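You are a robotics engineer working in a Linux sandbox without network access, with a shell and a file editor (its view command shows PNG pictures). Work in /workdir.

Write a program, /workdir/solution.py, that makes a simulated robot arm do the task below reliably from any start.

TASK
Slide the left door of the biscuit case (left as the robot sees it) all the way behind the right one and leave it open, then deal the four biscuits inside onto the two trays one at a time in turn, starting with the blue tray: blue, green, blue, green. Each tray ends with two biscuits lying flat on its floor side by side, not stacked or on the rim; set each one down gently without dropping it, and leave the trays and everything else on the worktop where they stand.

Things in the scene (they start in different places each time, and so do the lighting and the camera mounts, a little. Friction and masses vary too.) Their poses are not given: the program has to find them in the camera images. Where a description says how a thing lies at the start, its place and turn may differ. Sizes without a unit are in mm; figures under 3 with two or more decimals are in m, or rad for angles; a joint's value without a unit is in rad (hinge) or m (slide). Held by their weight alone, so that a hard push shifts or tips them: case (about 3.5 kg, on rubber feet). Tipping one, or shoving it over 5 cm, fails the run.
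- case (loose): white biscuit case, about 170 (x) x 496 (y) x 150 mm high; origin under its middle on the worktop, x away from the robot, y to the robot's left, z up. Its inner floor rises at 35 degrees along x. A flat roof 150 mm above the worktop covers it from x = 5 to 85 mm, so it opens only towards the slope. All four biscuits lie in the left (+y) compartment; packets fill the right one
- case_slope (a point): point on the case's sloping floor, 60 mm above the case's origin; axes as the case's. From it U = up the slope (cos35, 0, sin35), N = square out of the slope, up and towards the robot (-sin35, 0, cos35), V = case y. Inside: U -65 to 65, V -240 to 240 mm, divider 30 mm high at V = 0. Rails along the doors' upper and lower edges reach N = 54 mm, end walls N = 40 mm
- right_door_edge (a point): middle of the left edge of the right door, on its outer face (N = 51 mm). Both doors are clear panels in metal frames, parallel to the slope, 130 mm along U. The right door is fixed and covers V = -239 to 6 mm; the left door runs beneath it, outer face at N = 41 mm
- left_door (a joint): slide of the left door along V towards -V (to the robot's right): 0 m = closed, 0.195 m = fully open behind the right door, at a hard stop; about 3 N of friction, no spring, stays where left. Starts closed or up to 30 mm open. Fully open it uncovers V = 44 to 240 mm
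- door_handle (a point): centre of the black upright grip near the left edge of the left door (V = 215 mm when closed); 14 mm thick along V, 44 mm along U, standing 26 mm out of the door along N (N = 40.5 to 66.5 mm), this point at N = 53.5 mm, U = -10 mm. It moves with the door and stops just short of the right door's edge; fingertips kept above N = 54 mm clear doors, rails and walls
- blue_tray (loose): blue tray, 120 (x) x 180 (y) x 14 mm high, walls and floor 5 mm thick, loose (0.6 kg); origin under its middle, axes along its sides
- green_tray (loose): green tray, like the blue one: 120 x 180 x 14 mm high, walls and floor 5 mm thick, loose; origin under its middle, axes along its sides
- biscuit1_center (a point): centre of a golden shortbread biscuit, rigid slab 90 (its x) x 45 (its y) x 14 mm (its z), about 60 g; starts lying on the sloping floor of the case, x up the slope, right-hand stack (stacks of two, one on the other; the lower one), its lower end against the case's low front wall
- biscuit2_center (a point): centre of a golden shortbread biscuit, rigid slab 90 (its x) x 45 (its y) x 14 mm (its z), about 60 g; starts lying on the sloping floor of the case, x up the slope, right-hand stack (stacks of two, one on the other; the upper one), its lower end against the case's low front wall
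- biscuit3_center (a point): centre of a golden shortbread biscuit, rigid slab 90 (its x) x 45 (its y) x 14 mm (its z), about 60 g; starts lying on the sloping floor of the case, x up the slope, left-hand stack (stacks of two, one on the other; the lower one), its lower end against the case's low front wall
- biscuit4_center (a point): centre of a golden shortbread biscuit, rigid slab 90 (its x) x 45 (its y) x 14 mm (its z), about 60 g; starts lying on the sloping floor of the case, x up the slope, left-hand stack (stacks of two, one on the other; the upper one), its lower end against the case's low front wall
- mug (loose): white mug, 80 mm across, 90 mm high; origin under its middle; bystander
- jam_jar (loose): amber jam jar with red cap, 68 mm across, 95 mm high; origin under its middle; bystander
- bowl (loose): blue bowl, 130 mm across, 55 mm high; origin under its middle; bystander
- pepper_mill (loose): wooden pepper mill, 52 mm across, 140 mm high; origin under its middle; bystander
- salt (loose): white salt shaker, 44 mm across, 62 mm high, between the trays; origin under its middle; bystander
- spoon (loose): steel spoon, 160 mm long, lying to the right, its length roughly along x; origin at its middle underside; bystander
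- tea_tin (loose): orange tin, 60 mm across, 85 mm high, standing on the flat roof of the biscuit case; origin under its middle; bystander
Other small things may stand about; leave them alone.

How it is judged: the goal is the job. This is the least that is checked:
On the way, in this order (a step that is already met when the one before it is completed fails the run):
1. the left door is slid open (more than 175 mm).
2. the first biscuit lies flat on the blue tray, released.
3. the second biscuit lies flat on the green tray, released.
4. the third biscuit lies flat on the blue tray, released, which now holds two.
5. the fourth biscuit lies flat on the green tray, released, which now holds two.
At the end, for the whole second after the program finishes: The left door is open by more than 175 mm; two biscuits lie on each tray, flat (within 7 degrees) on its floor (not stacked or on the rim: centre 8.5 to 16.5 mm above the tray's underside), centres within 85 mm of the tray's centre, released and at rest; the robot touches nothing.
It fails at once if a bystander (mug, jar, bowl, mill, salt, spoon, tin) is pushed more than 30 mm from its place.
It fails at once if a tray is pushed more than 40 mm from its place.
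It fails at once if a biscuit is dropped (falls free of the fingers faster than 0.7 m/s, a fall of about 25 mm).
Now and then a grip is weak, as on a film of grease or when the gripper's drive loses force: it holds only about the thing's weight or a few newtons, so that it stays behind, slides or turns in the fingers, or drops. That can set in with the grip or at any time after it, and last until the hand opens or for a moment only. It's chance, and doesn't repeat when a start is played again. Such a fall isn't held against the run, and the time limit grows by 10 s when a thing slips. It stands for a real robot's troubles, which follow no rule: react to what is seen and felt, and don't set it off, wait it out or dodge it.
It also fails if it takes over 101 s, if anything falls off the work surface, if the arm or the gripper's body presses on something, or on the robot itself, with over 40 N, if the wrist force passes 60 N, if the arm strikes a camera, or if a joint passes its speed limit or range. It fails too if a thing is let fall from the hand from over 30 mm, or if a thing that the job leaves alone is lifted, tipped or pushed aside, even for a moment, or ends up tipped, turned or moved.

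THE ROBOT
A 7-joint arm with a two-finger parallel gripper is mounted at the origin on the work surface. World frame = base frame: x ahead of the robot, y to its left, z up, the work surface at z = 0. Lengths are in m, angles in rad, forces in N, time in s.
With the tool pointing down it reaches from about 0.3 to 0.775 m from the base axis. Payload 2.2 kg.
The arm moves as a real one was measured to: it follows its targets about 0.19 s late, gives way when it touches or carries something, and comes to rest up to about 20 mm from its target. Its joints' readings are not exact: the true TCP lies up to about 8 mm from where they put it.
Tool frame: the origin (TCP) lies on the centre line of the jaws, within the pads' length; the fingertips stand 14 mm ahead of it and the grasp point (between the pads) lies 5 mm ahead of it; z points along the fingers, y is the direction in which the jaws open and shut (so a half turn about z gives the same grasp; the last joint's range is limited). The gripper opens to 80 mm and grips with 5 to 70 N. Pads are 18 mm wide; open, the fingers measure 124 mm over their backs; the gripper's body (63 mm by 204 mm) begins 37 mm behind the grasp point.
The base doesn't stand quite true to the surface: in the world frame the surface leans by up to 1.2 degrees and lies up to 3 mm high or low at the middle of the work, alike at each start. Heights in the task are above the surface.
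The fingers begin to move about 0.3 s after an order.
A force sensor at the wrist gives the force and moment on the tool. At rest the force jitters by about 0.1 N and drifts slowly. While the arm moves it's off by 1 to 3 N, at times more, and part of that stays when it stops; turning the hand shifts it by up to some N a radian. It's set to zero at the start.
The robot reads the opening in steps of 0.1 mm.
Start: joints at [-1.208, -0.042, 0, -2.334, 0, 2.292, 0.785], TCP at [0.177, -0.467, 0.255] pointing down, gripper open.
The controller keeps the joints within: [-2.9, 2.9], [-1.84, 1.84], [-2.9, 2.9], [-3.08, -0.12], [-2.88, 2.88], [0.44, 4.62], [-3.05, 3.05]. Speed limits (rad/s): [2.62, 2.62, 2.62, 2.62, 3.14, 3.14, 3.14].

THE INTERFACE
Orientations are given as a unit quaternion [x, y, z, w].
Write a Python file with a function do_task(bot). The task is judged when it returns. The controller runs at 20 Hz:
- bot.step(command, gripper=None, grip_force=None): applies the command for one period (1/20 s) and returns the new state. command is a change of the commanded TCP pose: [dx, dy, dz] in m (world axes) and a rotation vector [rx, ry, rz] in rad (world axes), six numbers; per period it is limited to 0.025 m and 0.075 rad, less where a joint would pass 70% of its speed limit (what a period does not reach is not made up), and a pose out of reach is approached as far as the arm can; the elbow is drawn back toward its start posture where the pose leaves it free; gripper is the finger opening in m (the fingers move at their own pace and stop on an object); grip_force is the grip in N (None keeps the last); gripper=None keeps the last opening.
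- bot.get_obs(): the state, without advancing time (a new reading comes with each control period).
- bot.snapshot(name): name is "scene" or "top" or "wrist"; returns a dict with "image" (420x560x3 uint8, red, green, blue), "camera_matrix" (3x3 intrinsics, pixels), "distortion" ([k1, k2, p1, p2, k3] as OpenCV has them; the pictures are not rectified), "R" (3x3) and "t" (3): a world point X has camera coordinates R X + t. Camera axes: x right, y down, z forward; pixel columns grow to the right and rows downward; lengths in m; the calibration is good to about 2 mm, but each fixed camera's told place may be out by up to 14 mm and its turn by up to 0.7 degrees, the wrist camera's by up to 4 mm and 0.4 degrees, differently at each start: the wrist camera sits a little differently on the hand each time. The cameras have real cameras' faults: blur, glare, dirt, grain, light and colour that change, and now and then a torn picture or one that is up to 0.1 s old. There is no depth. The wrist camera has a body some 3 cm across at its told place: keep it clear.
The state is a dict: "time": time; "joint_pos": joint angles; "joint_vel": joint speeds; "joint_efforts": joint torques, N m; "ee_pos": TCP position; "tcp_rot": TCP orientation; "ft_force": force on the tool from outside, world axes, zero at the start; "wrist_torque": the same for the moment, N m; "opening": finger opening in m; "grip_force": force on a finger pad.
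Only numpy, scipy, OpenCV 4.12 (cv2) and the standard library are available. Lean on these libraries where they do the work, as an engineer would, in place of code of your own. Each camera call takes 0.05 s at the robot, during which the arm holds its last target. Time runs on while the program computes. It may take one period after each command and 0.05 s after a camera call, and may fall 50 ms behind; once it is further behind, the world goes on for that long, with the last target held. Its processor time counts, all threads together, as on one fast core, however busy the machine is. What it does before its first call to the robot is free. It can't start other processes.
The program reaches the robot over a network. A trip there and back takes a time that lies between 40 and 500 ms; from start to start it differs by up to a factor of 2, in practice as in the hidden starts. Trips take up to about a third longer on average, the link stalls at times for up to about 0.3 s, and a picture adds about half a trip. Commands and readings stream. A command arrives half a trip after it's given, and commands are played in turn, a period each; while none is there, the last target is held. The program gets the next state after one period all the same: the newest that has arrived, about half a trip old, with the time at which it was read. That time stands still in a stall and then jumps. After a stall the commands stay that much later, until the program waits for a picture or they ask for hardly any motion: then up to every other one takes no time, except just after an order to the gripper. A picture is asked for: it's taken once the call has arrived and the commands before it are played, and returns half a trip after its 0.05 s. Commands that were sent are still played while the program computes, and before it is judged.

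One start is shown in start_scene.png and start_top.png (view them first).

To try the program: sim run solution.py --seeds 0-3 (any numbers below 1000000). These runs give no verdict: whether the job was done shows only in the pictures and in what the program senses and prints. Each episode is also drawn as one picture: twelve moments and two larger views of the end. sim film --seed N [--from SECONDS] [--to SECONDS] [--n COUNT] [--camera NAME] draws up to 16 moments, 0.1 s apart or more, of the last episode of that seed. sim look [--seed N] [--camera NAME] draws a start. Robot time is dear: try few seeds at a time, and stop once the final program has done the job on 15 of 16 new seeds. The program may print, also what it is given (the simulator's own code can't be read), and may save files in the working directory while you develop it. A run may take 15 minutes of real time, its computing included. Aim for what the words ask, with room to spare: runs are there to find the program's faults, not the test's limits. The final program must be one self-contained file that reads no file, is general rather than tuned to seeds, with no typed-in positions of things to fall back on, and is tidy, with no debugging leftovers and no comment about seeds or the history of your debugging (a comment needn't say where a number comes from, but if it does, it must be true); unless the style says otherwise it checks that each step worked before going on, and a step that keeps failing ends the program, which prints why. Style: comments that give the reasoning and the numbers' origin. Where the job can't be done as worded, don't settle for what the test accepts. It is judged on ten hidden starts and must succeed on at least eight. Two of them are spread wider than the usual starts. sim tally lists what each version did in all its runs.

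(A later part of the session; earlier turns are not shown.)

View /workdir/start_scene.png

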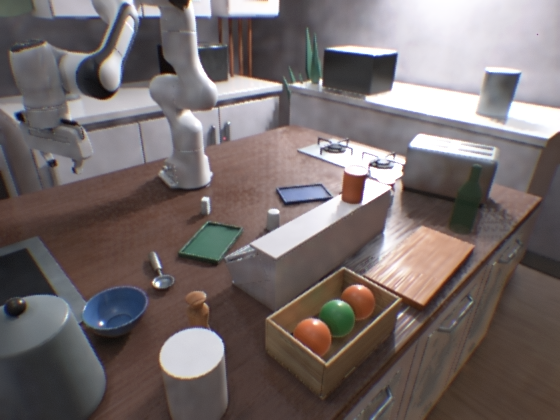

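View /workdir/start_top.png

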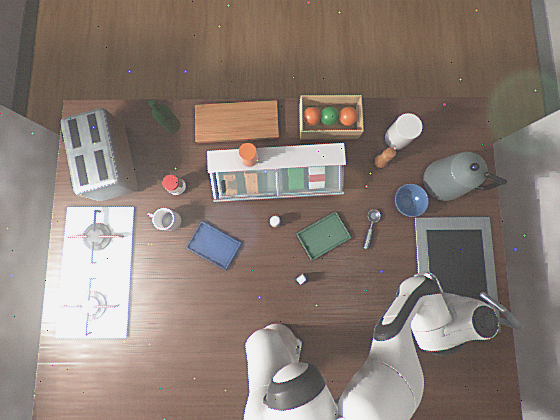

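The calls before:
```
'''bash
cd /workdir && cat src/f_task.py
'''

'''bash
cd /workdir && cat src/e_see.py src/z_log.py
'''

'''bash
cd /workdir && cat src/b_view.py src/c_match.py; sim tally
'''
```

```text


# ---------------------------------------------------------------- room for the hand

# Boxes (centre, half sizes) in the tool frame: the gripper's body, the wrist camera, and the space
# taken by the open fingers or a biscuit in them.
BODY = np.array([(0, 0, -92), (31.5, 102, 60)]) * MM
CAMERA = np.array([(76, -21, -79), (16, 16, 16)]) * MM
LOAD = np.array([(0, 0, -7), (48, 48, 25)]) * MM


def obstacle_points(slope, bystanders):
    """Points on the upper edges of the case (door open) and the bystanders."""
    def line(a, b):
        return np.linspace(a, b, int(np.linalg.norm(np.subtract(a, b)) / 12) + 2) * MM

    on_slope = [line((u, -248, 54), (u, 248, 54)) for u in (-71, -65)]
    on_slope += [line((-65, v, 51), (65, v, 51)) for v in (-240, -160, -80, 6)]
    on_slope += [line((-65, v, 40), (65, v, 40)) for v in (44, 240, 248)]
    on_slope += [line((-32, v, 66.5), (12, v, 66.5)) for v in (13, 27)]
    # The tin may stand anywhere along the roof.
    on_case = [line((x, -248, z), (x, 248, z)) for x, z in ((5, 145), (5, 150), (15, 175), (15, 205), (15, 235))]
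    points = [apply(slope, np.vstack(on_slope)), apply(slope @ inv(SLOPE), np.vstack(on_case))]
    turn = np.linspace(0, 2 * np.pi, 32, endpoint=False)
    for centre, radius in bystanders:
        # 5 mm are added for the top camera's coarse pixels (3.7 mm on the worktop).
        ring = centre + (radius + 5 * MM) * np.c_[np.cos(turn), np.sin(turn), 0 * turn]
        points += [ring, ring - (0, 0, 0.02), centre[None]]
    return np.vstack(points)


def clearance(hand, points, boxes=(BODY, CAMERA)):
    """Distance from the hand to the nearest point; negative when one is inside it."""
    local, least = apply(inv(hand), points), np.inf
    for centre, half in boxes:
        out = np.abs(local - centre) - half
        least = min(least, (np.linalg.norm(np.maximum(out, 0), axis=1) + np.minimum(out.max(axis=1), 0)).min())
    return least


def tips(frame, x, y, z, roll=0.0, pitch=0.0):
    """The hand pointing down the z axis of 'frame' with its fingertips at (x, y, z) mm.

    A positive roll raises its +y end; a positive pitch leans it towards -x, away from the camera's side.
    """
    return frame @ pose(x * MM, y * MM, z * MM, rx=roll) @ pose(ry=-pitch) @ pose(z=TIP) @ DOWN


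def backed(hand, distance):
    """The hand drawn back along its fingers."""
    return hand @ pose(z=-distance)


def half_turns(frame, case):
    """The frame and its half turn, as far as the last joint allows a hand aligned with them; nearest first."""
    options = []
    for turned in (frame, frame @ pose(rz=np.pi)):
        turn = yaw_of(inv(case) @ turned)
        # Pointing down, the last joint stands at 45 degrees + bearing - yaw.
        last_joint = np.pi / 4 + np.arctan2(frame[1, 3], frame[0, 3]) - yaw_of(case) - turn
        options.append((abs(turn) + 10 * max(abs(last_joint) - 2.7, 0), turned))
    options.sort(key=lambda option: option[0])
    return [turned for k, (cost, turned) in enumerate(options) if k == 0 or cost < 2.3]


def plan_tray(tray, case, points):
    """The tray's frame as the hand will face it, and the y (mm) of its biscuits: (set down, final) for each.

    The biscuits lie across the tray, side by side. Centres 66 mm or more apart and at most 41 mm from
    the middle leave 21 mm for a finger 14 mm thick. The gripper's body then juts up to 53 mm over the
    tray's end, lower than the case's rail, the mug or the salt. Where one of them is in the way, the
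    first biscuit is set down further in and nudged to that end.
    """
    layouts = [(0, (36, 36), (-36, -36))]
    for s in (1, -1):
        layouts += [(1, (26 * s, 26 * s), (-41 * s, -41 * s))]
        layouts += [(4, (-10 * s, 31 * s), (-y * s, -y * s)) for y in (37, 41)]
    best = (-np.inf,)
    for k, frame in enumerate(half_turns(tray, case)):
        for cost, first, second in layouts:
            room = min(clearance(tips(frame, 0, y, 2), points) for y in (first[0], second[0]))
            best = max(best, (min(room / MM, 10) - cost - 2 * k, frame, [first, second]), key=lambda b: b[0])
    return best[1:]


# ---------------------------------------------------------------- the job

GRIP_FORCE = 30   # N: fifty times a biscuit's weight
PITCH = 0.05      # leaning back by this keeps the wrist camera 12 mm or more from the roof's edge
TRAY_VIEW = (8, -21, 145)  # fingertips over a tray's middle where the camera sees all of it
UP = np.array([0, 0, 1.0])


class Job:
    def __init__(self, bot):
        self.arm = Arm(bot)
        self.home = self.arm.pose
        self.dealt = {name: [] for name in TRAY_COLOUR}

    def say(self, text):
        print(f"{self.arm.state['time']:5.1f} s  {text}")

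    def see(self, recognise, camera="wrist", tries=3):
        """The first answer that 'recognise' gives on up to 'tries' pictures (one may be torn), or None."""
        for _ in range(tries):
            answer = recognise(self.arm.look(camera))
            if answer is not None:
                return answer
        return None

    def swing(self, *poses, then, stop=None):
        return self.arm.swing(*poses, then=then, stop=stop,
                              clearance=lambda hand: clearance(hand, self.points, (BODY, CAMERA, LOAD)))

    @property
    def case(self):
        return self.slope @ inv(SLOPE)

    def set_slope(self, slope):
        self.slope = slope
        self.points = obstacle_points(slope, self.bystanders)

    def overview(self, v, distance):
        """The hand with its camera aimed at the compartment. It tilts in the arm's own plane only:
        raised like this the upper arm is upright, and a sideways tilt would swing the elbow round."""
        aim = apply(self.slope, (-0.01, v, 0.04))
        hand = pose(*aim)
        for _ in range(3):
            tilted = pose(rz=np.arctan2(hand[1, 3], hand[0, 3])) @ pose(ry=-0.55)
            along = tilted[:3, :3].T @ self.slope[:3, 1]
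            hand = tilted @ pose(rz=np.arctan2(-along[0], along[1])) @ DOWN
            # The camera looks 20.6 degrees back towards the fingers.
            hand[:3, 3] = aim - hand[:3, :3] @ (CAMERA[0] + distance * np.array([-0.352, 0, 0.936]))
        return hand

    def run(self):
        self.find_things()
        self.open_door()
        for count, name in enumerate(("blue", "green", "blue", "green"), 1):
            self.deal(name)
            self.say(f"biscuit {count} lies on the {name} tray")

    def find_things(self):
        arm = self.arm
        found = self.see(survey, "top", tries=5)
        if found is None:
            raise Failure("the top camera does not show the case and both trays")
        case, trays, self.bystanders = found
        self.set_slope(case @ SLOPE)
        plans = {name: plan_tray(tray, case, self.points) for name, tray in trays.items()}

        def calibrate_and_see(view):
            shift = camera_shift(view, arm.pose, arm.opening)
            if shift is None:
                return None
            view.T[:3, 3] += shift
            arm.camera_shift = arm.camera_shift + shift
            return see_case(view, self.slope)

        arm.jaws(22 * MM)  # both fingertips are in the picture up to about 30 mm
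        self.swing(self.overview(0.16, 0.245), then=[tips(self.slope, -10, v, 55) for v in (245, 30)])
        slope = self.see(calibrate_and_see, tries=2)
        if slope is None:
            arm.move(self.overview(0.15, 0.29))
            slope = self.see(calibrate_and_see)
        if slope is None:
            raise Failure("the wrist camera does not show the fingers and the case")

        # All that the top camera saw shares its error, so it is moved along with the case.
        seen = slope @ inv(SLOPE)
        anchor = (0, 0.16, 0)
        level = pose(*apply(seen, anchor), rz=yaw_of(seen)) @ inv(pose(*anchor))
        self.correction = correction = level @ inv(case)
        self.trays = {name: correction @ frame for name, (frame, _) in plans.items()}
        self.slots = {name: slots for name, (_, slots) in plans.items()}
        self.bystanders = [(apply(correction, centre), radius) for centre, radius in self.bystanders]
        self.set_slope(slope)
        self.say(f"  shift {arm.camera_shift * 1000} corr {difference(slope, case @ SLOPE) * 1000} {self.slots}")

    def open_door(self):
        """Push the handle with the back of the shut fingers, 28 mm thick together."""
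        arm, handle = self.arm, 215
        arm.jaws(0)
        for _ in range(3):
            # At N = 52 the fingertips are midway between the glass and the top of the handle.
            start = tips(self.slope, -10, handle + 30, 52)
            self.swing(backed(start, 0.035), then=[start, tips(self.slope, -10, 30, 52)])
            arm.settle(5 * MM, 0.8)
            blocked = arm.touch_guard(12)  # the door needs about 3 N, the case slides at over 20
            arm.move(start, speed=0.1, stop=blocked)
            unloaded, along = arm.offset.copy(), self.slope[:3, 1]
            # The fingers meet the stop at V = 41; the arm yields some 10 mm under the door's friction.
            if arm.move(tips(self.slope, -10, 35, 52), speed=0.17, stop=blocked, free_axis=along):
                arm.move(tips(self.slope, -10, 12, 52), speed=0.05, stop=blocked, free_axis=along)
            arm.wait(blocked, 0.25)
            arm.offset = unloaded
            v = apply(inv(self.slope), arm.pose[:3, 3])[1] / MM
            arm.move(tips(self.slope, -10, v + 12, 56), tips(self.slope, -12, min(v + 20, 200), 110), learn=False)
            view = arm.look()
            self.set_slope(level_on_stack(view, self.slope))
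            seen = see_handle(view, self.slope, max(v - 21, 20) * MM)
            if seen is not None and seen < HANDLE_OPEN + 5 * MM:
                self.say(f"the door is open: handle at V = {seen / MM:.0f} mm")
                break
            handle = 215 if seen is None else seen / MM
        else:
            raise Failure("the door does not slide open")
        # The upper biscuits go first, so that a finger never has a whole stack beside it; the lower
        # right one goes last, as it needs the left stack's place (see 'pick').
        self.stock = [self.slope @ pose(STACK_U, STACK_V[side], level * THICKNESS)
                      for level, side in ((2, "right"), (2, "left"), (1, "left"), (1, "right"))]

    def deal(self, name):
        """Bring one biscuit to this tray, fetching it again if it gets away."""
        biscuit = self.stock.pop(0)
        for _ in range(6):
            held = self.pick(biscuit)
            if held is not None:
                done, biscuit = self.place(name, held, biscuit)
                if done:
                    return
            if biscuit is None or held is None:
                biscuit = self.search()
                self.say(f"found at {biscuit[:3, 3] * 1000} {difference(biscuit, np.eye(4))[3:] * 57}")
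        raise Failure(f"six tries did not bring a biscuit to the {name} tray")

    def pick(self, biscuit):
        """Grip the biscuit expected at this pose. Returns its pose in the tool frame, or None."""
        arm = self.arm
        self.last_seen = biscuit[:3, 3]
        for _ in range(3):
            arm.jaws(57 * MM, GRIP_FORCE)
            hover = self.hover(biscuit)
            self.swing(hover, then=[tips(biscuit, 0, 0, -10, pitch=PITCH)])
            biscuit = self.see(lambda view: see_biscuit(view, biscuit), tries=2)
            if biscuit is None:
                self.say("no biscuit where one was expected")
                return None
            u, v, n = apply(inv(self.slope), biscuit[:3, 3]) / MM
            hand, opening, room = self.grasp(biscuit)
            self.say(f"biscuit at {u:.1f} {v:.1f} {n:.1f} room {room / MM:.1f}")
            if room > 3 * MM or beside(self.case, biscuit[:3, 3]) or not (70 < v < 135 and n < 21):
                return self.grip(biscuit, hand, opening)
            # Down here the gripper's body would land on the handle, so the biscuit is first pushed left,
            # with the hand rolled by 20 degrees to stay above the handle.
            frame = self.slope @ pose(u * MM, v * MM, n * MM)
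            self.nudge(frame @ pose(-0.005), 146 - v, -0.35, PITCH)
            biscuit = frame @ pose(y=(146 - v) * MM)
        return None

    def hover(self, biscuit):
        """The hand where its camera sees the whole biscuit from close by, and is clear of things."""
        options = [tips(biscuit, -4, 0, height) for height in (62, 76, 90, 110)]
        return next((hand for hand in options if clearance(hand, self.points, (BODY, CAMERA, LOAD)) > 0.012),
                    options[-1])

    def grasp(self, biscuit):
        """Hand pose, opening and clearance of the plainest grasp across the biscuit that has room.

        The fingertips stop 3.5 mm short of its underside. Rolling the hand lifts one end of its body
        over the door's handle or a bystander.
        """
        best = (-np.inf,)
        for roll, shift in ((0, 0), (-0.05, 0), (-0.11, 0), (-0.16, 0), (0.05, -2), (0.1, -4)):
            for x, pitch in ((-1, PITCH), (-10, 0.3), (10, -0.3))[:3 if beside(self.case, biscuit[:3, 3]) else 1]:
                hand = tips(biscuit, x, shift, 12 * abs(roll) - 10.7, roll, pitch)
                room = clearance(hand, self.points)
                score = min(room / MM, 3 if roll < 0 else 5) - 20 * abs(roll) - 3 * abs(pitch)
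                best = max(best, (score, hand, (56 - 2 * shift) * MM, room), key=lambda b: b[0])
        return best[1:]

    def lower(self, hand, travel, stop=None):
        """Line up 'travel' short of this pose, then feel the way to it. False if something is in the way."""
        arm = self.arm
        arm.move(backed(hand, travel), speed=0.12)
        arm.settle(1.5 * MM, 1.2, free_axis=hand[:3, 2])
        touched = arm.touch_guard(5)
        if arm.move(hand, speed=0.045, stop=touched):
            arm.settle(1.3 * MM, 1.0, stop=touched) or touched() or arm.settle(2.5 * MM, 1.5, stop=touched)
        self.say(f"  lowered {apply(inv(hand), arm.pose[:3, 3]) / MM} {np.degrees(difference(arm.pose, hand)[3:])} touched {touched()}")
        # A touch within 3.5 mm of the goal is the floor, and no harm.
        short = -apply(inv(hand), arm.pose[:3, 3])[2]
        if touched():
            arm.move(backed(hand, short + 2 * MM))
        return short < 3.5 * MM

    def grip(self, biscuit, hand, opening):
        arm = self.arm
        arm.jaws(opening)
        if self.lower(hand, 0.017):
            arm.jaws(30 * MM, GRIP_FORCE)
            arm.wait(lambda: arm.state["grip_force"] > 0.8 * GRIP_FORCE or arm.opening < 40 * MM, 1.3)
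            if 42 * MM < arm.opening < 49 * MM:
                held = inv(arm.pose) @ biscuit
                held[1, 3] = 0  # closing centres it
                return held
            self.say(f"no grip: the fingers stand {arm.opening / MM:.0f} mm apart")
            arm.jaws(opening)
            arm.wait(lambda: arm.opening > opening - 3 * MM, 1.0)
        else:
            self.say("a finger landed on something")
        arm.move(backed(hand, 0.08))
        return None

    def nudge(self, biscuit, distance, roll=0.0, pitch=0.0):
        """Push a biscuit 'distance' mm along its y with the back of the shut fingers."""
        arm, side = self.arm, np.sign(distance)
        # The fingers' back touches 22.5 + 14 mm from the biscuit's middle; they come down 6 mm from there.
        # Their lowest corner goes 8 mm below its top.
        z = 14 * np.sin(abs(roll)) - 8
        start = tips(biscuit, 0, -side * 42.5, z, roll, pitch)
        end = tips(biscuit, 0, distance - side * 36.5, z, roll, pitch)
        arm.jaws(0)
        arm.move(backed(start, 0.035))
        arm.wait(lambda: arm.opening < 10 * MM, 1.5)
        if self.lower(start, 0.016):
            arm.move(end, speed=0.06, stop=arm.touch_guard(6))
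            arm.settle(2 * MM, 0.5)
        arm.move(backed(arm.goal, 0.03) @ pose(y=side * 0.004))

    def place(self, name, held, source):
        """Carry the biscuit from 'source' to its slot. Returns (True, None) when it lies there; else
        (False, its pose) or, if that is not known, (False, None)."""
        arm = self.arm
        y_down, y_final = self.slots[name][len(self.dealt[name])]

        def lost():
            return arm.opening < 40 * MM

        # Out along the biscuit's normal until it is above the rail, easing off the front wall.
        lifted = moved(arm.goal, np.r_[source[:3, :3] @ (0.005, 0, 0.105), 0, 0, 0])
        over = tips(self.trays[name], *TRAY_VIEW)
        self.swing(lifted, over, then=[tips(self.trays[name], 0, y_down, 8)], stop=lost)
        # The rim stands 9 mm above the floor. If a second look changes nothing, the check after letting go decides.
        for highest in (5.5 * MM, 12 * MM, 12 * MM):
            seen = None if lost() else self.see(lambda view: self.see_tray_and_load(view, name, held))
            if lost():
                break
            if seen is None:
                raise Failure(f"the wrist camera does not show the {name} tray")
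            self.trays[name], held = tray, held = seen
            hand = tray @ pose(0, y_down * MM, TRAY_FLOOR + THICKNESS) @ inv(held)
            if self.set_down(hand, highest, lost):
                return self.check_tray(name, arm.pose @ held, y_final)
            if lost():
                break
            self.say("the biscuit did not come to rest on the tray's floor")
            arm.move(moved(arm.goal, np.r_[0.04 * UP, 0, 0, 0]), over)
        else:
            raise Failure(f"the biscuit cannot be set down on the {name} tray")
        self.say("the biscuit slipped from the fingers")
        self.last_seen = arm.pose[:3, 3]
        return False, None

    def see_tray_and_load(self, view, name, held):
        hand = self.arm.pose
        biscuit = see_held(view, hand @ held)
        if biscuit is not None:
            self.say(f"  held {difference(inv(hand) @ biscuit, held) * 1000} {(inv(hand) @ biscuit)[:3, 3] * 1000}")
            held = inv(hand) @ biscuit
        corners = [(x, y, z) for x in (-0.01, 0.048) for y in (-0.026, 0.026) for z in (0, -THICKNESS)]
        shape = cv2.convexHull(np.int32(view.project(apply(hand @ held, corners))))
        view.hidden = cv2.fillConvexPoly(np.zeros(view.hidden.shape, np.uint8), shape, 1) > 0
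        tray = see_tray(view, self.trays[name])
        if tray is not None:
            self.say(f"  tray {difference(tray, self.trays[name]) * 1000}")
        return None if tray is None else (tray, held)

    def set_down(self, hand, highest, lost):
        """Lower the biscuit until the tray is felt, and let go if that is at the height of its floor."""
        arm = self.arm

        def raised(height):
            return moved(hand, np.r_[height * UP, 0, 0, 0])

        # It lines up 6 mm above the rim, then sinks at no more than 20 mm/s.
        if not arm.move(raised(0.06), raised(0.015), speed=0.25, stop=lost):
            return False
        arm.settle(2 * MM, 1.2, stop=lost, free_axis=UP)
        rest = arm.force(4)[2]

        def landed():
            return arm.force()[2] - rest > 2.2 or lost()

        if arm.move(raised(-0.02), speed=0.022, stop=landed, free_axis=UP):
            arm.wait(landed, 0.5)
        height = arm.pose[2, 3] - hand[2, 3]
        self.say(f"  down {difference(arm.pose, hand) * 1000} {landed()}")
        if lost() or not landed() or height > highest:
            return False
        arm.jaws(55 * MM)
        arm.move(raised(height - 2 * MM), free_axis=UP)  # takes the load off while the fingers start to move
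        return arm.wait(lambda: arm.opening > 51 * MM, 2.0)

    def check_tray(self, name, biscuit, y_final):
        """Nudge the biscuit to its place if it is not there, and see that it lies flat inside the walls."""
        arm = self.arm
        for _ in range(3):
            y = apply(inv(self.trays[name]), biscuit[:3, 3])[1] / MM
            route = [moved(arm.goal, np.r_[0.04 * UP, 0, 0, 0])]
            if not self.dealt[name] and (y_final - y) * np.sign(y_final) > 8:
                arm.move(tips(self.trays[name], 0, y, 35))
                self.nudge(self.trays[name] @ pose(0, y * MM, TRAY_FLOOR + THICKNESS), y_final - y)
                biscuit = moved(biscuit, np.r_[self.trays[name][:3, 1] * (y_final - y) * MM, 0, 0, 0])
                route = []
            arm.move(*route, tips(self.trays[name], *TRAY_VIEW))

            def both(view):
                tray, seen = see_tray(view, self.trays[name]), see_biscuit(view, biscuit, 0.05)
                return None if tray is None or seen is None else (tray, seen)

            seen = self.see(both)
            if seen is None:
                self.last_seen = biscuit[:3, 3]
                return False, None
            self.trays[name], biscuit = seen
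            local = inv(self.trays[name]) @ biscuit
            self.say(f"  lies {difference(local, np.eye(4)) * 1000}")
            # Its corners tell best whether it is off the rim: the walls' inner faces are at 55 and 85 mm,
            # and 2.5 mm are allowed for the measurement.
            corners = apply(local, [(x, y, 0) for x in (-0.045, 0.045) for y in (-0.0225, 0.0225)])
            if (np.abs(corners) > (0.0575, 0.0875, TRAY_FLOOR + THICKNESS + 0.008)).any():
                self.say("the biscuit does not lie flat")
                return False, biscuit
            if self.dealt[name] or (y_final - local[1, 3] / MM) * np.sign(y_final) <= 8:
                self.dealt[name].append(biscuit)
                return True, None
        raise Failure(f"the biscuit on the {name} tray cannot be moved aside")

    def search(self):
        """The pose of the biscuit that got away: looked for where it was last, then in the case, and
        last with the top camera."""
        arm = self.arm
        arm.jaws(57 * MM)
        known = [T[:3, 3] for T in self.stock + self.dealt["blue"] + self.dealt["green"]]
        worktop = pose(z=np.mean([T[2, 3] for T in self.trays.values()]), rz=yaw_of(self.case))

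        def look_from(hand):
            rise = max(0.13 - arm.goal[2, 3], 0.01)
            risen = backed(arm.goal, rise) if arm.goal[2, 2] < -0.7 else arm.goal
            self.swing(risen, hand, then=[hand])
            return self.see(lambda view: see_stray(view, self.slope, worktop, known), tries=2)

        def above(point):
            hand = tips(moved(worktop, np.r_[point[:2], 0, 0, 0, 0]), 0, -21, 210)
            while clearance(hand, self.points) < 0.03:
                hand = hand @ pose(-0.01)
            return hand

        places = [self.overview(0.14, 0.27), above(self.last_seen)]
        if not within(self.case @ pose(y=0.14), self.last_seen, 0.1, 0.11):
            places.reverse()
        for hand in places:
            biscuit = look_from(hand)
            if biscuit is not None:
                return self.facing(biscuit)

        self.swing(self.home, then=[self.home])
        view, tried = arm.look("top"), list(known)
        for _ in range(3):
            spot, _ = find_rectangle(view, GOLD, pose(0.42, 0, THICKNESS), (0.25, 0.5), (0.09, 0.045),
                                     np.radians(np.arange(0, 180, 12)), 4 * MM,
                                     lambda T: all(np.linalg.norm((self.correction @ T)[:2, 3] - p[:2]) > 0.04
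                                                   for p in tried))
            tried.append((self.correction @ spot)[:3, 3])
            biscuit = look_from(above(tried[-1]))
            if biscuit is not None:
                return self.facing(biscuit)
        raise Failure("the biscuit that got away is nowhere to be seen")

    def facing(self, biscuit):
        """Of a biscuit's two half turns, the one that gives the hand more room."""
        return max(half_turns(biscuit, self.case), key=lambda T: min(self.grasp(T)[2], 0.004))


def do_task(bot):
    job = Job(bot)
    try:
        job.run()
    except Failure as failure:
        job.say(f"stopped: {failure}")
```

```text


# ---------------------------------------------------------------- seeing the things

def survey(view):
    """Case pose, tray poses and bystanders (centre of the top, radius) from the top camera; None if unsure."""
    # The searches cover what the arm can reach; the case opens towards the robot.
    roof, contrast = find_rectangle(view, WHITE, pose(0.65, 0, 0.15), (0.22, 0.3), (0.08, 0.496),
                                    np.radians(np.arange(-40, 41, 2)), 4 * MM)
    if contrast < 20:
        return None
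    roof = Matcher(view, outline(40, 248, 0, WHITE, 20)).search(roof, (0,) * 6, (.004, .004, 0, 0, 0, .02), (1,))
    case = roof @ inv(ROOF)
    trays = {}
    for name, colour in TRAY_COLOUR.items():
        tray, contrast = find_rectangle(view, colour, pose(0.4, 0, 0.012), (0.35, 0.55), (0.12, 0.18),
                                        np.radians(np.arange(-90, 90, 6)), 5 * MM, lambda T: beside(case, T[:3, 3]))
        if contrast < 6:
            return None
        tray = Matcher(view, outline(60, 90, 0, colour)).search(tray, (0,) * 6, (.005, .005, 0, 0, 0, .08), (1,))
        trays[name] = tray @ pose(z=-0.012)

    bystanders = []
    left, right = sorted((T[1, 3] for T in trays.values()), reverse=True)
    for name, (radius, height, colour, least) in BYSTANDERS.items():
        found = [(p, c) for p, c in find_discs(view, colour, pose(0.52, 0, height), (0.24, 0.54), radius)
                 if c > least and beside(case, p) and not any(within(T, p, 0.06, 0.09) for T in trays.values())
                 and (name != "salt" or right < p[1] < left)]
        # A runner-up that matches nearly as well is kept too: avoiding a phantom costs little.
        bystanders += [(p, radius) for p, c in found[:2] if c > 0.7 * found[0][1]]
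    return case, trays, bystanders


def within(frame, point, half_x, half_y):
    x, y, _ = apply(inv(frame), point)
    return abs(x) < half_x and abs(y) < half_y


def beside(case, point):
    return not within(case, point, 0.095, 0.255)


def camera_shift(view, hand, opening):
    """The wrist camera's mounting error, from where it sees the fingers; None if it does not see them.

    Each finger shows a black pad, 9.2 mm thick, beside a white back whose corner is seen at x = 7,
    z = 11.1 mm in the tool frame (means over several starts, checked by touching a biscuit).
    """
    edges = []
    for side in (1, -1):
        y = side * (opening / 2 / MM + 9.2)
        edges += [edge((7, y, 2), (7, y, 9.5), (0, side, 0), GREY),
                  edge((7, y + side, 11.1), (7, y + 4 * side, 11.1), (0, 0, -1), GREY, 5)]
    matcher = Matcher(view, edges)
    seen = matcher.search(hand, (.005, .005, .005, 0, 0, 0), (.001, .0005, .001, 0, 0, 0), (3, 2, 1))
    shift, strength = seen[:3, 3] - hand[:3, 3], matcher.strengths(seen)
    if min(strength[0], strength[2], max(strength[1], strength[3])) < 10 or np.linalg.norm(shift) > 8 * MM:
        return None
    return view.T[:3, :3] @ shift


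def see_case(view, slope):
    """The slope's frame from a wrist picture of the left compartment, given a guess; None if unsure."""
    # The end wall's outer edge, the front rail's outer edge and the roof's front edge, in (U, V, N).
    edges = [edge((-55, 248, 40), (45, 248, 40), (0, -1, 0), (-0.7, 0.5, 0.7), 25),
             edge((-71, 40, 54), (-71, 240, 54), (1, 0, 0), (-0.5, 0.5, 0.7), 25),
             edge((53, 40, 68), (53, 240, 68), (1, 0, 0), GREY, 25)]
    stacks = [(p + (STACK_U, v, 2 * THICKNESS), side, colour) for v in STACK_V.values()
              for p, side, colour in outline(45, 22.5, 0, (1, 0, -1), 6)]
    slope = Matcher(view, edges + stacks).search(slope, (.033, .033, .012, 0, 0, .04),
                                                 (.003, .003, .004, 0, 0, .02), (6, 3))
    matcher = Matcher(view, edges)
    slope = matcher.search(slope, (0,) * 6, (.002, .002, .004, 0, 0, .01), (3, 1))
    if matcher.strengths(slope)[:2].min() < 6:
        return None
    slope = level_on_stack(view, slope)
    return Matcher(view, edges[:1]).search(slope, (0, .005, 0, 0, 0, 0), (0, .001, 0, 0, 0, 0), (2, 1))


def level_on_stack(view, slope):
    """The slope's frame with U and N taken from the right stack's holes, which give the distance better
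    than any edge does; unchanged if glare on the door hides them."""
    top = slope @ pose(STACK_U, STACK_V["right"], 2 * THICKNESS)
    biscuit = see_biscuit(view, top)
    return slope if biscuit is None else slope @ pose(*apply(inv(top), biscuit[:3, 3]) * (1, 0, 1))


def see_handle(view, slope, v):
    """V of the door's handle, looked for within 30 mm of v; None if it is not there."""
    matcher = Matcher(view, outline(22, 7, 0, np.negative(GREY)))
    handle = matcher.search(slope @ pose(-0.01, v, 0.0665), (.004, .03, 0, 0, 0, 0), (.002, .001, 0, 0, 0, 0), (3, 2))
    strength = matcher.strengths(handle, 4)
    return apply(inv(slope), handle[:3, 3])[1] if np.sort(strength)[2] > 8 else None


def see_tray(view, tray):
    """A tray's pose from a wrist picture, given a guess; None if unsure."""
    # A wall's outline is its rounded top edge, seen at about z = 12 mm, or 8 mm when the camera is outside
    # the wall (chosen so that the tray's height agrees with that of biscuits lying on it).
    x, y, _ = apply(inv(tray), view.eye) / MM
    edges = []
    for s in (1, -1):
        zx, zy = (8 if s * x > 60 else 12), (8 if s * y > 90 else 12)
        edges += [edge((60 * s, -85, zx), (60 * s, 85, zx), (-s, 0, 0), NOT_RED, 24),
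                  edge((-56, 90 * s, zy), (56, 90 * s, zy), (0, -s, 0), NOT_RED, 24)]
    matcher = Matcher(view, edges)
    level = pose(*tray[:3, 3], rz=yaw_of(tray))
    seen = matcher.search(level, (.027, .027, .016, 0, 0, .06), (.003, .003, .004, 0, 0, .03), (6, 3, 1))
    # The worktop's lean and the joints' errors tilt it by a degree or two.
    seen = matcher.search(seen, (0, 0, .002, .03, .03, 0), (.001, .001, .002, .015, .015, .005), (2, 1))
    return seen if np.sort(matcher.strengths(seen, 3))[1] > 6 else None


def hole_edges():
    turn = np.arange(8) * np.pi / 4
    out = np.c_[np.cos(turn), np.sin(turn), np.zeros(8)]
    return [(hole + 2 * MM * out, out, np.tile(GOLD, (8, 1))) for hole in HOLES]


def fit_holes(view, biscuit, tilt, least):
    """The pose that fits the holes seen near those of 'biscuit'; None with fewer than 'least' of them.

    'tilt' is how far (rad) the biscuit may be expected to lean from the pose given.
    """
    step, reach = 0.25 * MM, 16
    picture = view.channel((0.5, 0.5, 0))
    for _ in range(2):
        plan = view.plan(picture, biscuit, (0.045, 0.022), step)
        # A hole, 4 mm across, is darker than the biscuit on every side of it.
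        smooth = cv2.GaussianBlur(plan, (0, 0), 3)
        dark = cv2.GaussianBlur(cv2.morphologyEx(smooth, cv2.MORPH_BLACKHAT, np.ones((31, 31))), (0, 0), 3)
        model, pixels = [], []
        for hole in HOLES:
            col, row = (np.array(plan.shape[::-1]) // 2 + np.round(hole[:2] / step)).astype(int)
            patch = dark[row - reach:row + reach + 1, col - reach:col + reach + 1]
            _, depth, _, (dc, dr) = cv2.minMaxLoc(patch)
            if depth < 8 or not (0 < dc < 2 * reach and 0 < dr < 2 * reach):
                continue
            col, row = col + dc - reach, row + dr - reach
            blob = cv2.moments(np.maximum(dark[row - 12:row + 13, col - 12:col + 13] - depth / 2, 0))
            centre = cell_pose(biscuit, plan.shape, row - 12 + blob["m01"] / blob["m00"],
                               col - 12 + blob["m10"] / blob["m00"], step)
            pixel = view.project(centre[:3, 3])
            if 6 < pixel[0] < picture.shape[1] - 6 and 6 < pixel[1] < picture.shape[0] - 6:
                model.append(hole)
                pixels.append(pixel)
        if len(model) < least:
            return None

        def misfit(c):
            # In units of 1 pixel; a hole's centre is good to about 0.3 of one.
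            return np.r_[(view.project(apply(biscuit @ pose(*c), model)) - pixels).ravel(), 0.3 * c[3:5] / tilt]

        fit = least_squares(misfit, np.zeros(6), loss="cauchy", x_scale=(MM,) * 3 + (0.02,) * 3, max_nfev=25)
        biscuit = biscuit @ pose(*fit.x)
    good = np.linalg.norm(fit.fun[:-2].reshape(-1, 2), axis=1) < 1.5
    return biscuit if good.sum() >= least else None


def see_biscuit(view, biscuit, tilt=0.02, spans=(.010, .010, .009, 0, 0, .08)):
    """A biscuit's pose from a wrist picture, given a guess; None if there is none."""
    steps = np.where(np.array(spans) > 0, (.002, .002, .003, .08, .08, .04), 0)
    matcher = Matcher(view, outline(45, 22.5, 0, GOLD) + hole_edges())
    seen = fit_holes(view, matcher.search(biscuit, spans, steps, (3, 2)), tilt, 5)
    if seen is None:
        return None
    # Six of the holes also fit one row further along; the ends and the other two tell which is right.
    rows = np.array([seen @ pose(x) for x in (0, -0.023, 0.023)])
    best = np.argmax(matcher.scores(rows, 3))
    return seen if best == 0 else fit_holes(view, rows[best], tilt, 5)


def see_held(view, biscuit):
    """Pose of the biscuit in the fingers, which may have slid or turned; the camera sees its front half."""
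    edges = hole_edges()[:4] + [edge((45, -18, -12), (45, 18, -12), (-1, 0, 0), GOLD, 16)]
    for spans in ((.004, .002, .004, 0, .06, 0), (.016, .002, .008, 0, .6, 0)):
        rough = Matcher(view, edges).search(biscuit, spans, (.002, .002, .002, 0, .06, 0), (6, 3))
        seen = fit_holes(view, rough, 0.1, 4)
        if seen is not None:
            return seen
    return None


def see_stray(view, slope, worktop, known):
    """The topmost biscuit in the picture that is not at one of the 'known' places; None if there is none."""
    found = []
    # It may lie on the worktop or a tray, in the case, or on the doors.
    for plane in (worktop @ pose(z=0.018), slope @ pose(z=0.021), slope @ pose(z=0.06)):
        eye, sight = apply(inv(plane), view.eye), plane[:3, :3].T @ view.T[2, :3]
        frame, tried = plane @ pose(*(eye - sight * eye[2] / sight[2])), []
        for _ in range(3):
            guess, contrast = find_rectangle(
                view, GOLD, frame, (0.15, 0.15), (0.09, 0.045), np.radians(np.arange(0, 180, 10)), 3 * MM,
                lambda T: all(np.linalg.norm(T[:3, 3] - p) > 0.025 for p in tried))
            if guess is None or contrast < 8:
                break
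            tried.append(guess[:3, 3])
            biscuit = see_biscuit(view, guess, 0.3, (.008, .008, .018, 0, 0, .08))
            if biscuit is None:
                continue
            # Biscuits that have not moved are within 12 mm of their places, and within half a layer.
            gaps = [np.abs(apply(inv(biscuit), p)) for p in known]
            if not any((gap < (0.012, 0.012, THICKNESS / 2)).all() for gap in gaps):
                found.append(biscuit)
    return max(found, key=lambda T: apply(inv(slope), T[:3, 3])[2], default=None)

import pickle as _pk, os as _os, traceback as _tb, time as _tm
_real=do_task
class _Bot:
    def __init__(s,b): s.b=b; s.D={'snaps':[],'log':[],'notes':[]}; s.arm=None
    def get_obs(s): return s.b.get_obs()
    def step(s,c,gripper=None,grip_force=None):
        o=s.b.step(c,gripper=gripper,grip_force=grip_force); a=s.arm
        s.D['log'].append((a.goal,o,np.array(c),a.offset.copy(),a.trim.copy(),gripper,a.model.joints.copy())); return o
    def snapshot(s,n):
        r=s.b.snapshot(n); s.D['snaps'].append((n,r,s.b.get_obs(),s.arm.camera_shift.copy(),len(s.D['log']))); return r
_oi=Arm.__init__
def _ni(self,bot): bot.arm=self; _oi(self,bot)
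Arm.__init__=_ni
def do_task(bot):
    global _B
    np.set_printoptions(precision=1,suppress=True,linewidth=200)
    _B=b=_Bot(bot)
    try: _real(b)
    except Exception: print(_tb.format_exc())
    f=f'd/r_{_tm.time_ns()//1000%10**11}.pkl'; print('saved',f,'delay',b.arm.delays); _pk.dump(b.D,open(f,'wb'))
```

```text


# ---------------------------------------------------------------- pictures

class View:
    """An undistorted picture with its camera; 'shift' is the wrist camera's measured mounting error."""

    def __init__(self, shot, shift=(0, 0, 0)):
        self.K = np.array(shot["camera_matrix"], float)
        clean = cv2.medianBlur(shot["image"], 3)  # takes out hot pixels
        self.image = cv2.undistort(clean, self.K, np.array(shot["distortion"], float)).astype(np.float32)
        self.T = np.eye(4)  # world to camera
        self.T[:3, :3], self.T[:3, 3] = shot["R"], np.add(shot["t"], shift)
        self.hidden = np.zeros(self.image.shape[:2], bool)

    @property
    def eye(self):
        return inv(self.T)[:3, 3]

    def project(self, points):
        p = apply(self.T, points) @ self.K.T
        return p[..., :2] / p[..., 2:]

    def channel(self, weights):
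        return self.image @ np.array(weights, np.float32)

    def plan(self, picture, frame, half, step):
        """The picture redrawn on the xy plane of 'frame': x along the columns, origin in the middle."""
        nx, ny = (int(round(h / step)) for h in half)
        grid = np.array([[step, 0, -nx * step], [0, step, -ny * step], [0, 0, 0], [0, 0, 1]])
        H = self.K @ (self.T @ frame @ grid)[:3]
        return cv2.warpPerspective(picture, H, (2 * nx + 1, 2 * ny + 1), borderMode=cv2.BORDER_REPLICATE,
                                   flags=cv2.INTER_LINEAR | cv2.WARP_INVERSE_MAP)


def is_torn(image):
    """Whether the picture's lower part is shifted sideways against its upper part."""
    rows = cv2.Sobel(cv2.blur(image, (3, 1)).sum(axis=2, dtype=np.float32), -1, 1, 0, ksize=1)
    jump = np.abs(np.diff(rows, axis=0)).mean(axis=1)
    row = 2 + np.argmax(jump[2:-2] - np.maximum(jump[:-4], jump[4:]))
    match = cv2.matchTemplate(rows[row - 1:row], rows[row + 2:row + 3, 40:-40], cv2.TM_CCORR_NORMED)[0]
    return match.max() > max(match[38:43].max() + 0.25, 0.6)


def cell_pose(frame, shape, row, col, step):
    """The pose of a cell of a plan made on 'frame'."""
    return frame @ pose((col - shape[1] // 2) * step, (row - shape[0] // 2) * step)


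def find_rectangle(view, colour, frame, half, size, yaws, step, allowed=None):
    """Pose and contrast of the best rectangle of this size that is brighter than its surroundings.

    Eight stretches of the outline are compared, inside with outside. The weakest counts as much as
    their mean, so that a bright thing of another shape scores badly.
    """
    hx, hy = (int(round(s / 2 / step)) for s in size)
    picture, band, best = view.channel(colour), 3, (-np.inf, None)
    for yaw in yaws:
        turned = frame @ pose(rz=yaw)
        pad = max(hx, hy) + band
        plan = view.plan(picture, turned, np.add(half, pad * step), step)
        along_y, along_x = cv2.blur(plan, (band, hy | 1)), cv2.blur(plan, (hx | 1, band))
        rows, cols = plan.shape[0] - 2 * pad, plan.shape[1] - 2 * pad

        def at(a, dx, dy):
            return a[pad + dy:pad + dy + rows, pad + dx:pad + dx + cols]

        sides = []
        for s in (-1, 1):
            for t in (-1, 1):
                sides.append(at(along_y, s * (hx - 2), t * (hy // 2)) - at(along_y, s * (hx + 2), t * (hy // 2)))
                sides.append(at(along_x, t * (hx // 2), s * (hy - 2)) - at(along_x, t * (hx // 2), s * (hy + 2)))
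        score = (np.min(sides, axis=0) + np.mean(sides, axis=0)) / 2
        for _ in range(6):
            _, value, _, (col, row) = cv2.minMaxLoc(score)
            found = cell_pose(turned, score.shape, row, col, step)
            if value <= best[0]:
                break
            if allowed is None or allowed(found):
                best = value, found
                break
            cv2.circle(score, (col, row), min(hx, hy), -1e9, -1)
    return best[1], best[0]


def find_discs(view, colour, frame, half, radius, step=4 * MM):
    """Centres and contrasts of discs of this radius whose rim is brighter than what lies around it."""
    plan = view.plan(view.channel(colour), frame, half, step)
    r = radius / step
    y, x = np.mgrid[-int(r) - 4:int(r) + 5, -int(r) - 4:int(r) + 5]
    distance, sector = np.hypot(x, y), np.floor(np.arctan2(y, x) / (np.pi / 4)) % 8
    sectors = []
    for k in range(8):
        inner = (sector == k) & (distance > r - 2) & (distance <= r)
        outer = (sector == k) & (distance > r + 1) & (distance <= r + 4)
        sectors.append(cv2.filter2D(plan, -1, (inner / inner.sum() - outer / outer.sum()).astype(np.float32)))
    # The thing's own side, seen at a slant, hides the rim's contrast on up to three sectors.
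    score = np.sort(sectors, axis=0)[1:5].mean(axis=0)
    peaks = np.argwhere((score == cv2.dilate(score, np.ones((15, 15)))) & (score > 0))
    found = [(cell_pose(frame, plan.shape, row, col, step)[:3, 3], score[row, col]) for row, col in peaks]
    return sorted(found, key=lambda f: -f[1])


# ---------------------------------------------------------------- matching a thing's edges to a picture

# Red, green and blue weights that make a thing brighter than the red-brown worktop around it.
GREY, WHITE, GOLD = (1 / 3, 1 / 3, 1 / 3), (0, 0.3, 0.7), (0.5, 0.7, -1)
NOT_RED = (-1, 0.9, 0.3)
TRAY_COLOUR = {"blue": (-0.5, -0.5, 1), "green": (-0.75, 1, -0.25)}


def edge(a, b, bright, colour, n=10):
    """n probes across the edge from a to b (mm); 'colour' (RGB weights) is higher towards 'bright'."""
    points = np.linspace(a, b, n) * MM
    return points, np.tile(np.array(bright, float), (n, 1)), np.tile(np.array(colour, float), (n, 1))


def outline(half_x, half_y, z, colour, n=10):
    """The four edges of a rectangle (mm) whose inside is the bright side; the corners are left out."""
    x, y = half_x, half_y
    return ([edge((s * x, -0.8 * y, z), (s * x, 0.8 * y, z), (-s, 0, 0), colour, n) for s in (1, -1)]
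            + [edge((-0.85 * x, s * y, z), (0.85 * x, s * y, z), (0, -s, 0), colour, n) for s in (1, -1)])


class Matcher:
    """Scores poses of a set of edges by the contrast that the picture shows across them."""

    def __init__(self, view, edges):
        self.view = view
        self.points, self.sides, self.colours = (np.vstack(part) for part in zip(*edges))
        self.owner = np.repeat(np.arange(len(edges)), [len(e[0]) for e in edges])
        self.blurred = {}

    def contrast(self, poses, width):
        """Contrast of every probe in every pose, 'width' pixels to each side; NaN where out of sight."""
        view = self.view
        if width not in self.blurred:
            self.blurred[width] = cv2.GaussianBlur(view.image, (0, 0), 0.6 * width)
            self.blurred[width][view.hidden] = np.nan
        P = (view.K @ (view.T @ poses)[:, :3]).astype(np.float32)
        reach = width * np.mean((P[0, 2] @ np.c_[self.points, np.ones(len(self.points))].T)) / view.K[0, 0]
        probes = np.vstack([self.points + reach * self.sides, self.points - reach * self.sides])
        p = P @ np.c_[probes, np.ones(len(probes))].T.astype(np.float32)
        seen = cv2.remap(self.blurred[width], p[:, 0] / p[:, 2], p[:, 1] / p[:, 2], cv2.INTER_LINEAR,
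                         borderValue=(np.nan,) * 3)
        n = len(self.points)
        return np.einsum("pnc,nc->pn", seen[:, :n] - seen[:, n:], self.colours.astype(np.float32))

    def scores(self, poses, width):
        # The root keeps one glaring edge from outvoting many faint ones.
        c = np.nan_to_num(self.contrast(poses, width))
        return (c / (c * c + 25) ** 0.25).mean(axis=1)

    def search(self, T, spans, steps, widths=(4, 2, 1)):
        """The best pose near T: a grid over +-spans (x, y, z, rx, ry, rz in T's axes), then finer ones.

        Changes of z follow the line of sight, which keeps them from moving the edges as a whole.
        """
        steps = np.array(steps, float)
        sight = apply(inv(T), self.view.eye) - self.points.mean(axis=0)
        sight = sight / sight[2] if abs(sight[2]) > 0.5 * np.linalg.norm(sight) else np.array([0, 0, 1])

        def grid(counts):
            return np.stack(np.meshgrid(*[np.arange(-k, k + 1) for k in counts]), axis=-1).reshape(-1, 6)

        def poses(changes):
            out = np.tile(np.eye(4), (len(changes), 1, 1))
            out[:, :3, :3] = Rotation.from_rotvec(changes[:, 3:]).as_matrix()
            out[:, :3, 3] = changes[:, :3] * (1, 1, 0) + changes[:, 2:3] * sight
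            return T @ out

        def best_of(changes, width):
            return changes[np.argmax(self.scores(poses(changes), width))]

        best = best_of(grid([int(round(s / d)) if d else 0 for s, d in zip(spans, steps)]) * steps, widths[0])
        around = grid((steps > 0).astype(int))
        for width in (*widths, widths[-1]):
            steps /= 2
            for _ in range(5):
                last, best = best, best_of(best + around * steps, width)
                if np.array_equal(last, best):
                    break
        return poses(best[None])[0]

    def strengths(self, T, width=2):
        """Median contrast of each edge in this pose; 0 for one that is out of sight."""
        c = self.contrast(T[None], width)[0]
        parts = [c[(self.owner == k) & np.isfinite(c)] for k in range(self.owner[-1] + 1)]
        return np.array([np.median(p) if len(p) > 2 else 0.0 for p in parts])
version 1, probe1.py: 1 runs, on seeds 0; peak wrist force 1 N, highest fall 0 mm, largest shift of a thing to be left alone 0 mm
version 2, probe2.py: 6 runs, on seeds 1,9-11,14,39; peak wrist force 2 N, highest fall 0 mm, largest shift of a thing to be left alone 0 mm
version 3, probe3.py: 1 runs, on seeds 10; peak wrist force 2 N, highest fall 0 mm, largest shift of a thing to be left alone 0 mm
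version 4, probe3.py: 1 runs, on seeds 10; peak wrist force 14 N, highest fall 3 mm, largest shift of a thing to be left alone 0 mm
version 5, dev.py: 1 runs, on seeds 10; peak wrist force 12 N, highest fall 0 mm, largest shift of a thing to be left alone 0 mm
version 6, dev.py: 4 runs, on seeds 11,14,23,39; peak wrist force 14 N, highest fall 0 mm, largest shift of a thing to be left alone 4 mm
version 7, dev.py: 4 runs, on seeds 0,6,42,51; peak wrist force 15 N, highest fall 0 mm, largest shift of a thing to be left alone 1 mm
version 8, dev.py: 4 runs, on seeds 6,51,100-101; peak wrist force 12 N, highest fall 1 mm, largest shift of a thing to be left alone 2 mm
The program as it stands hasn't run.
```

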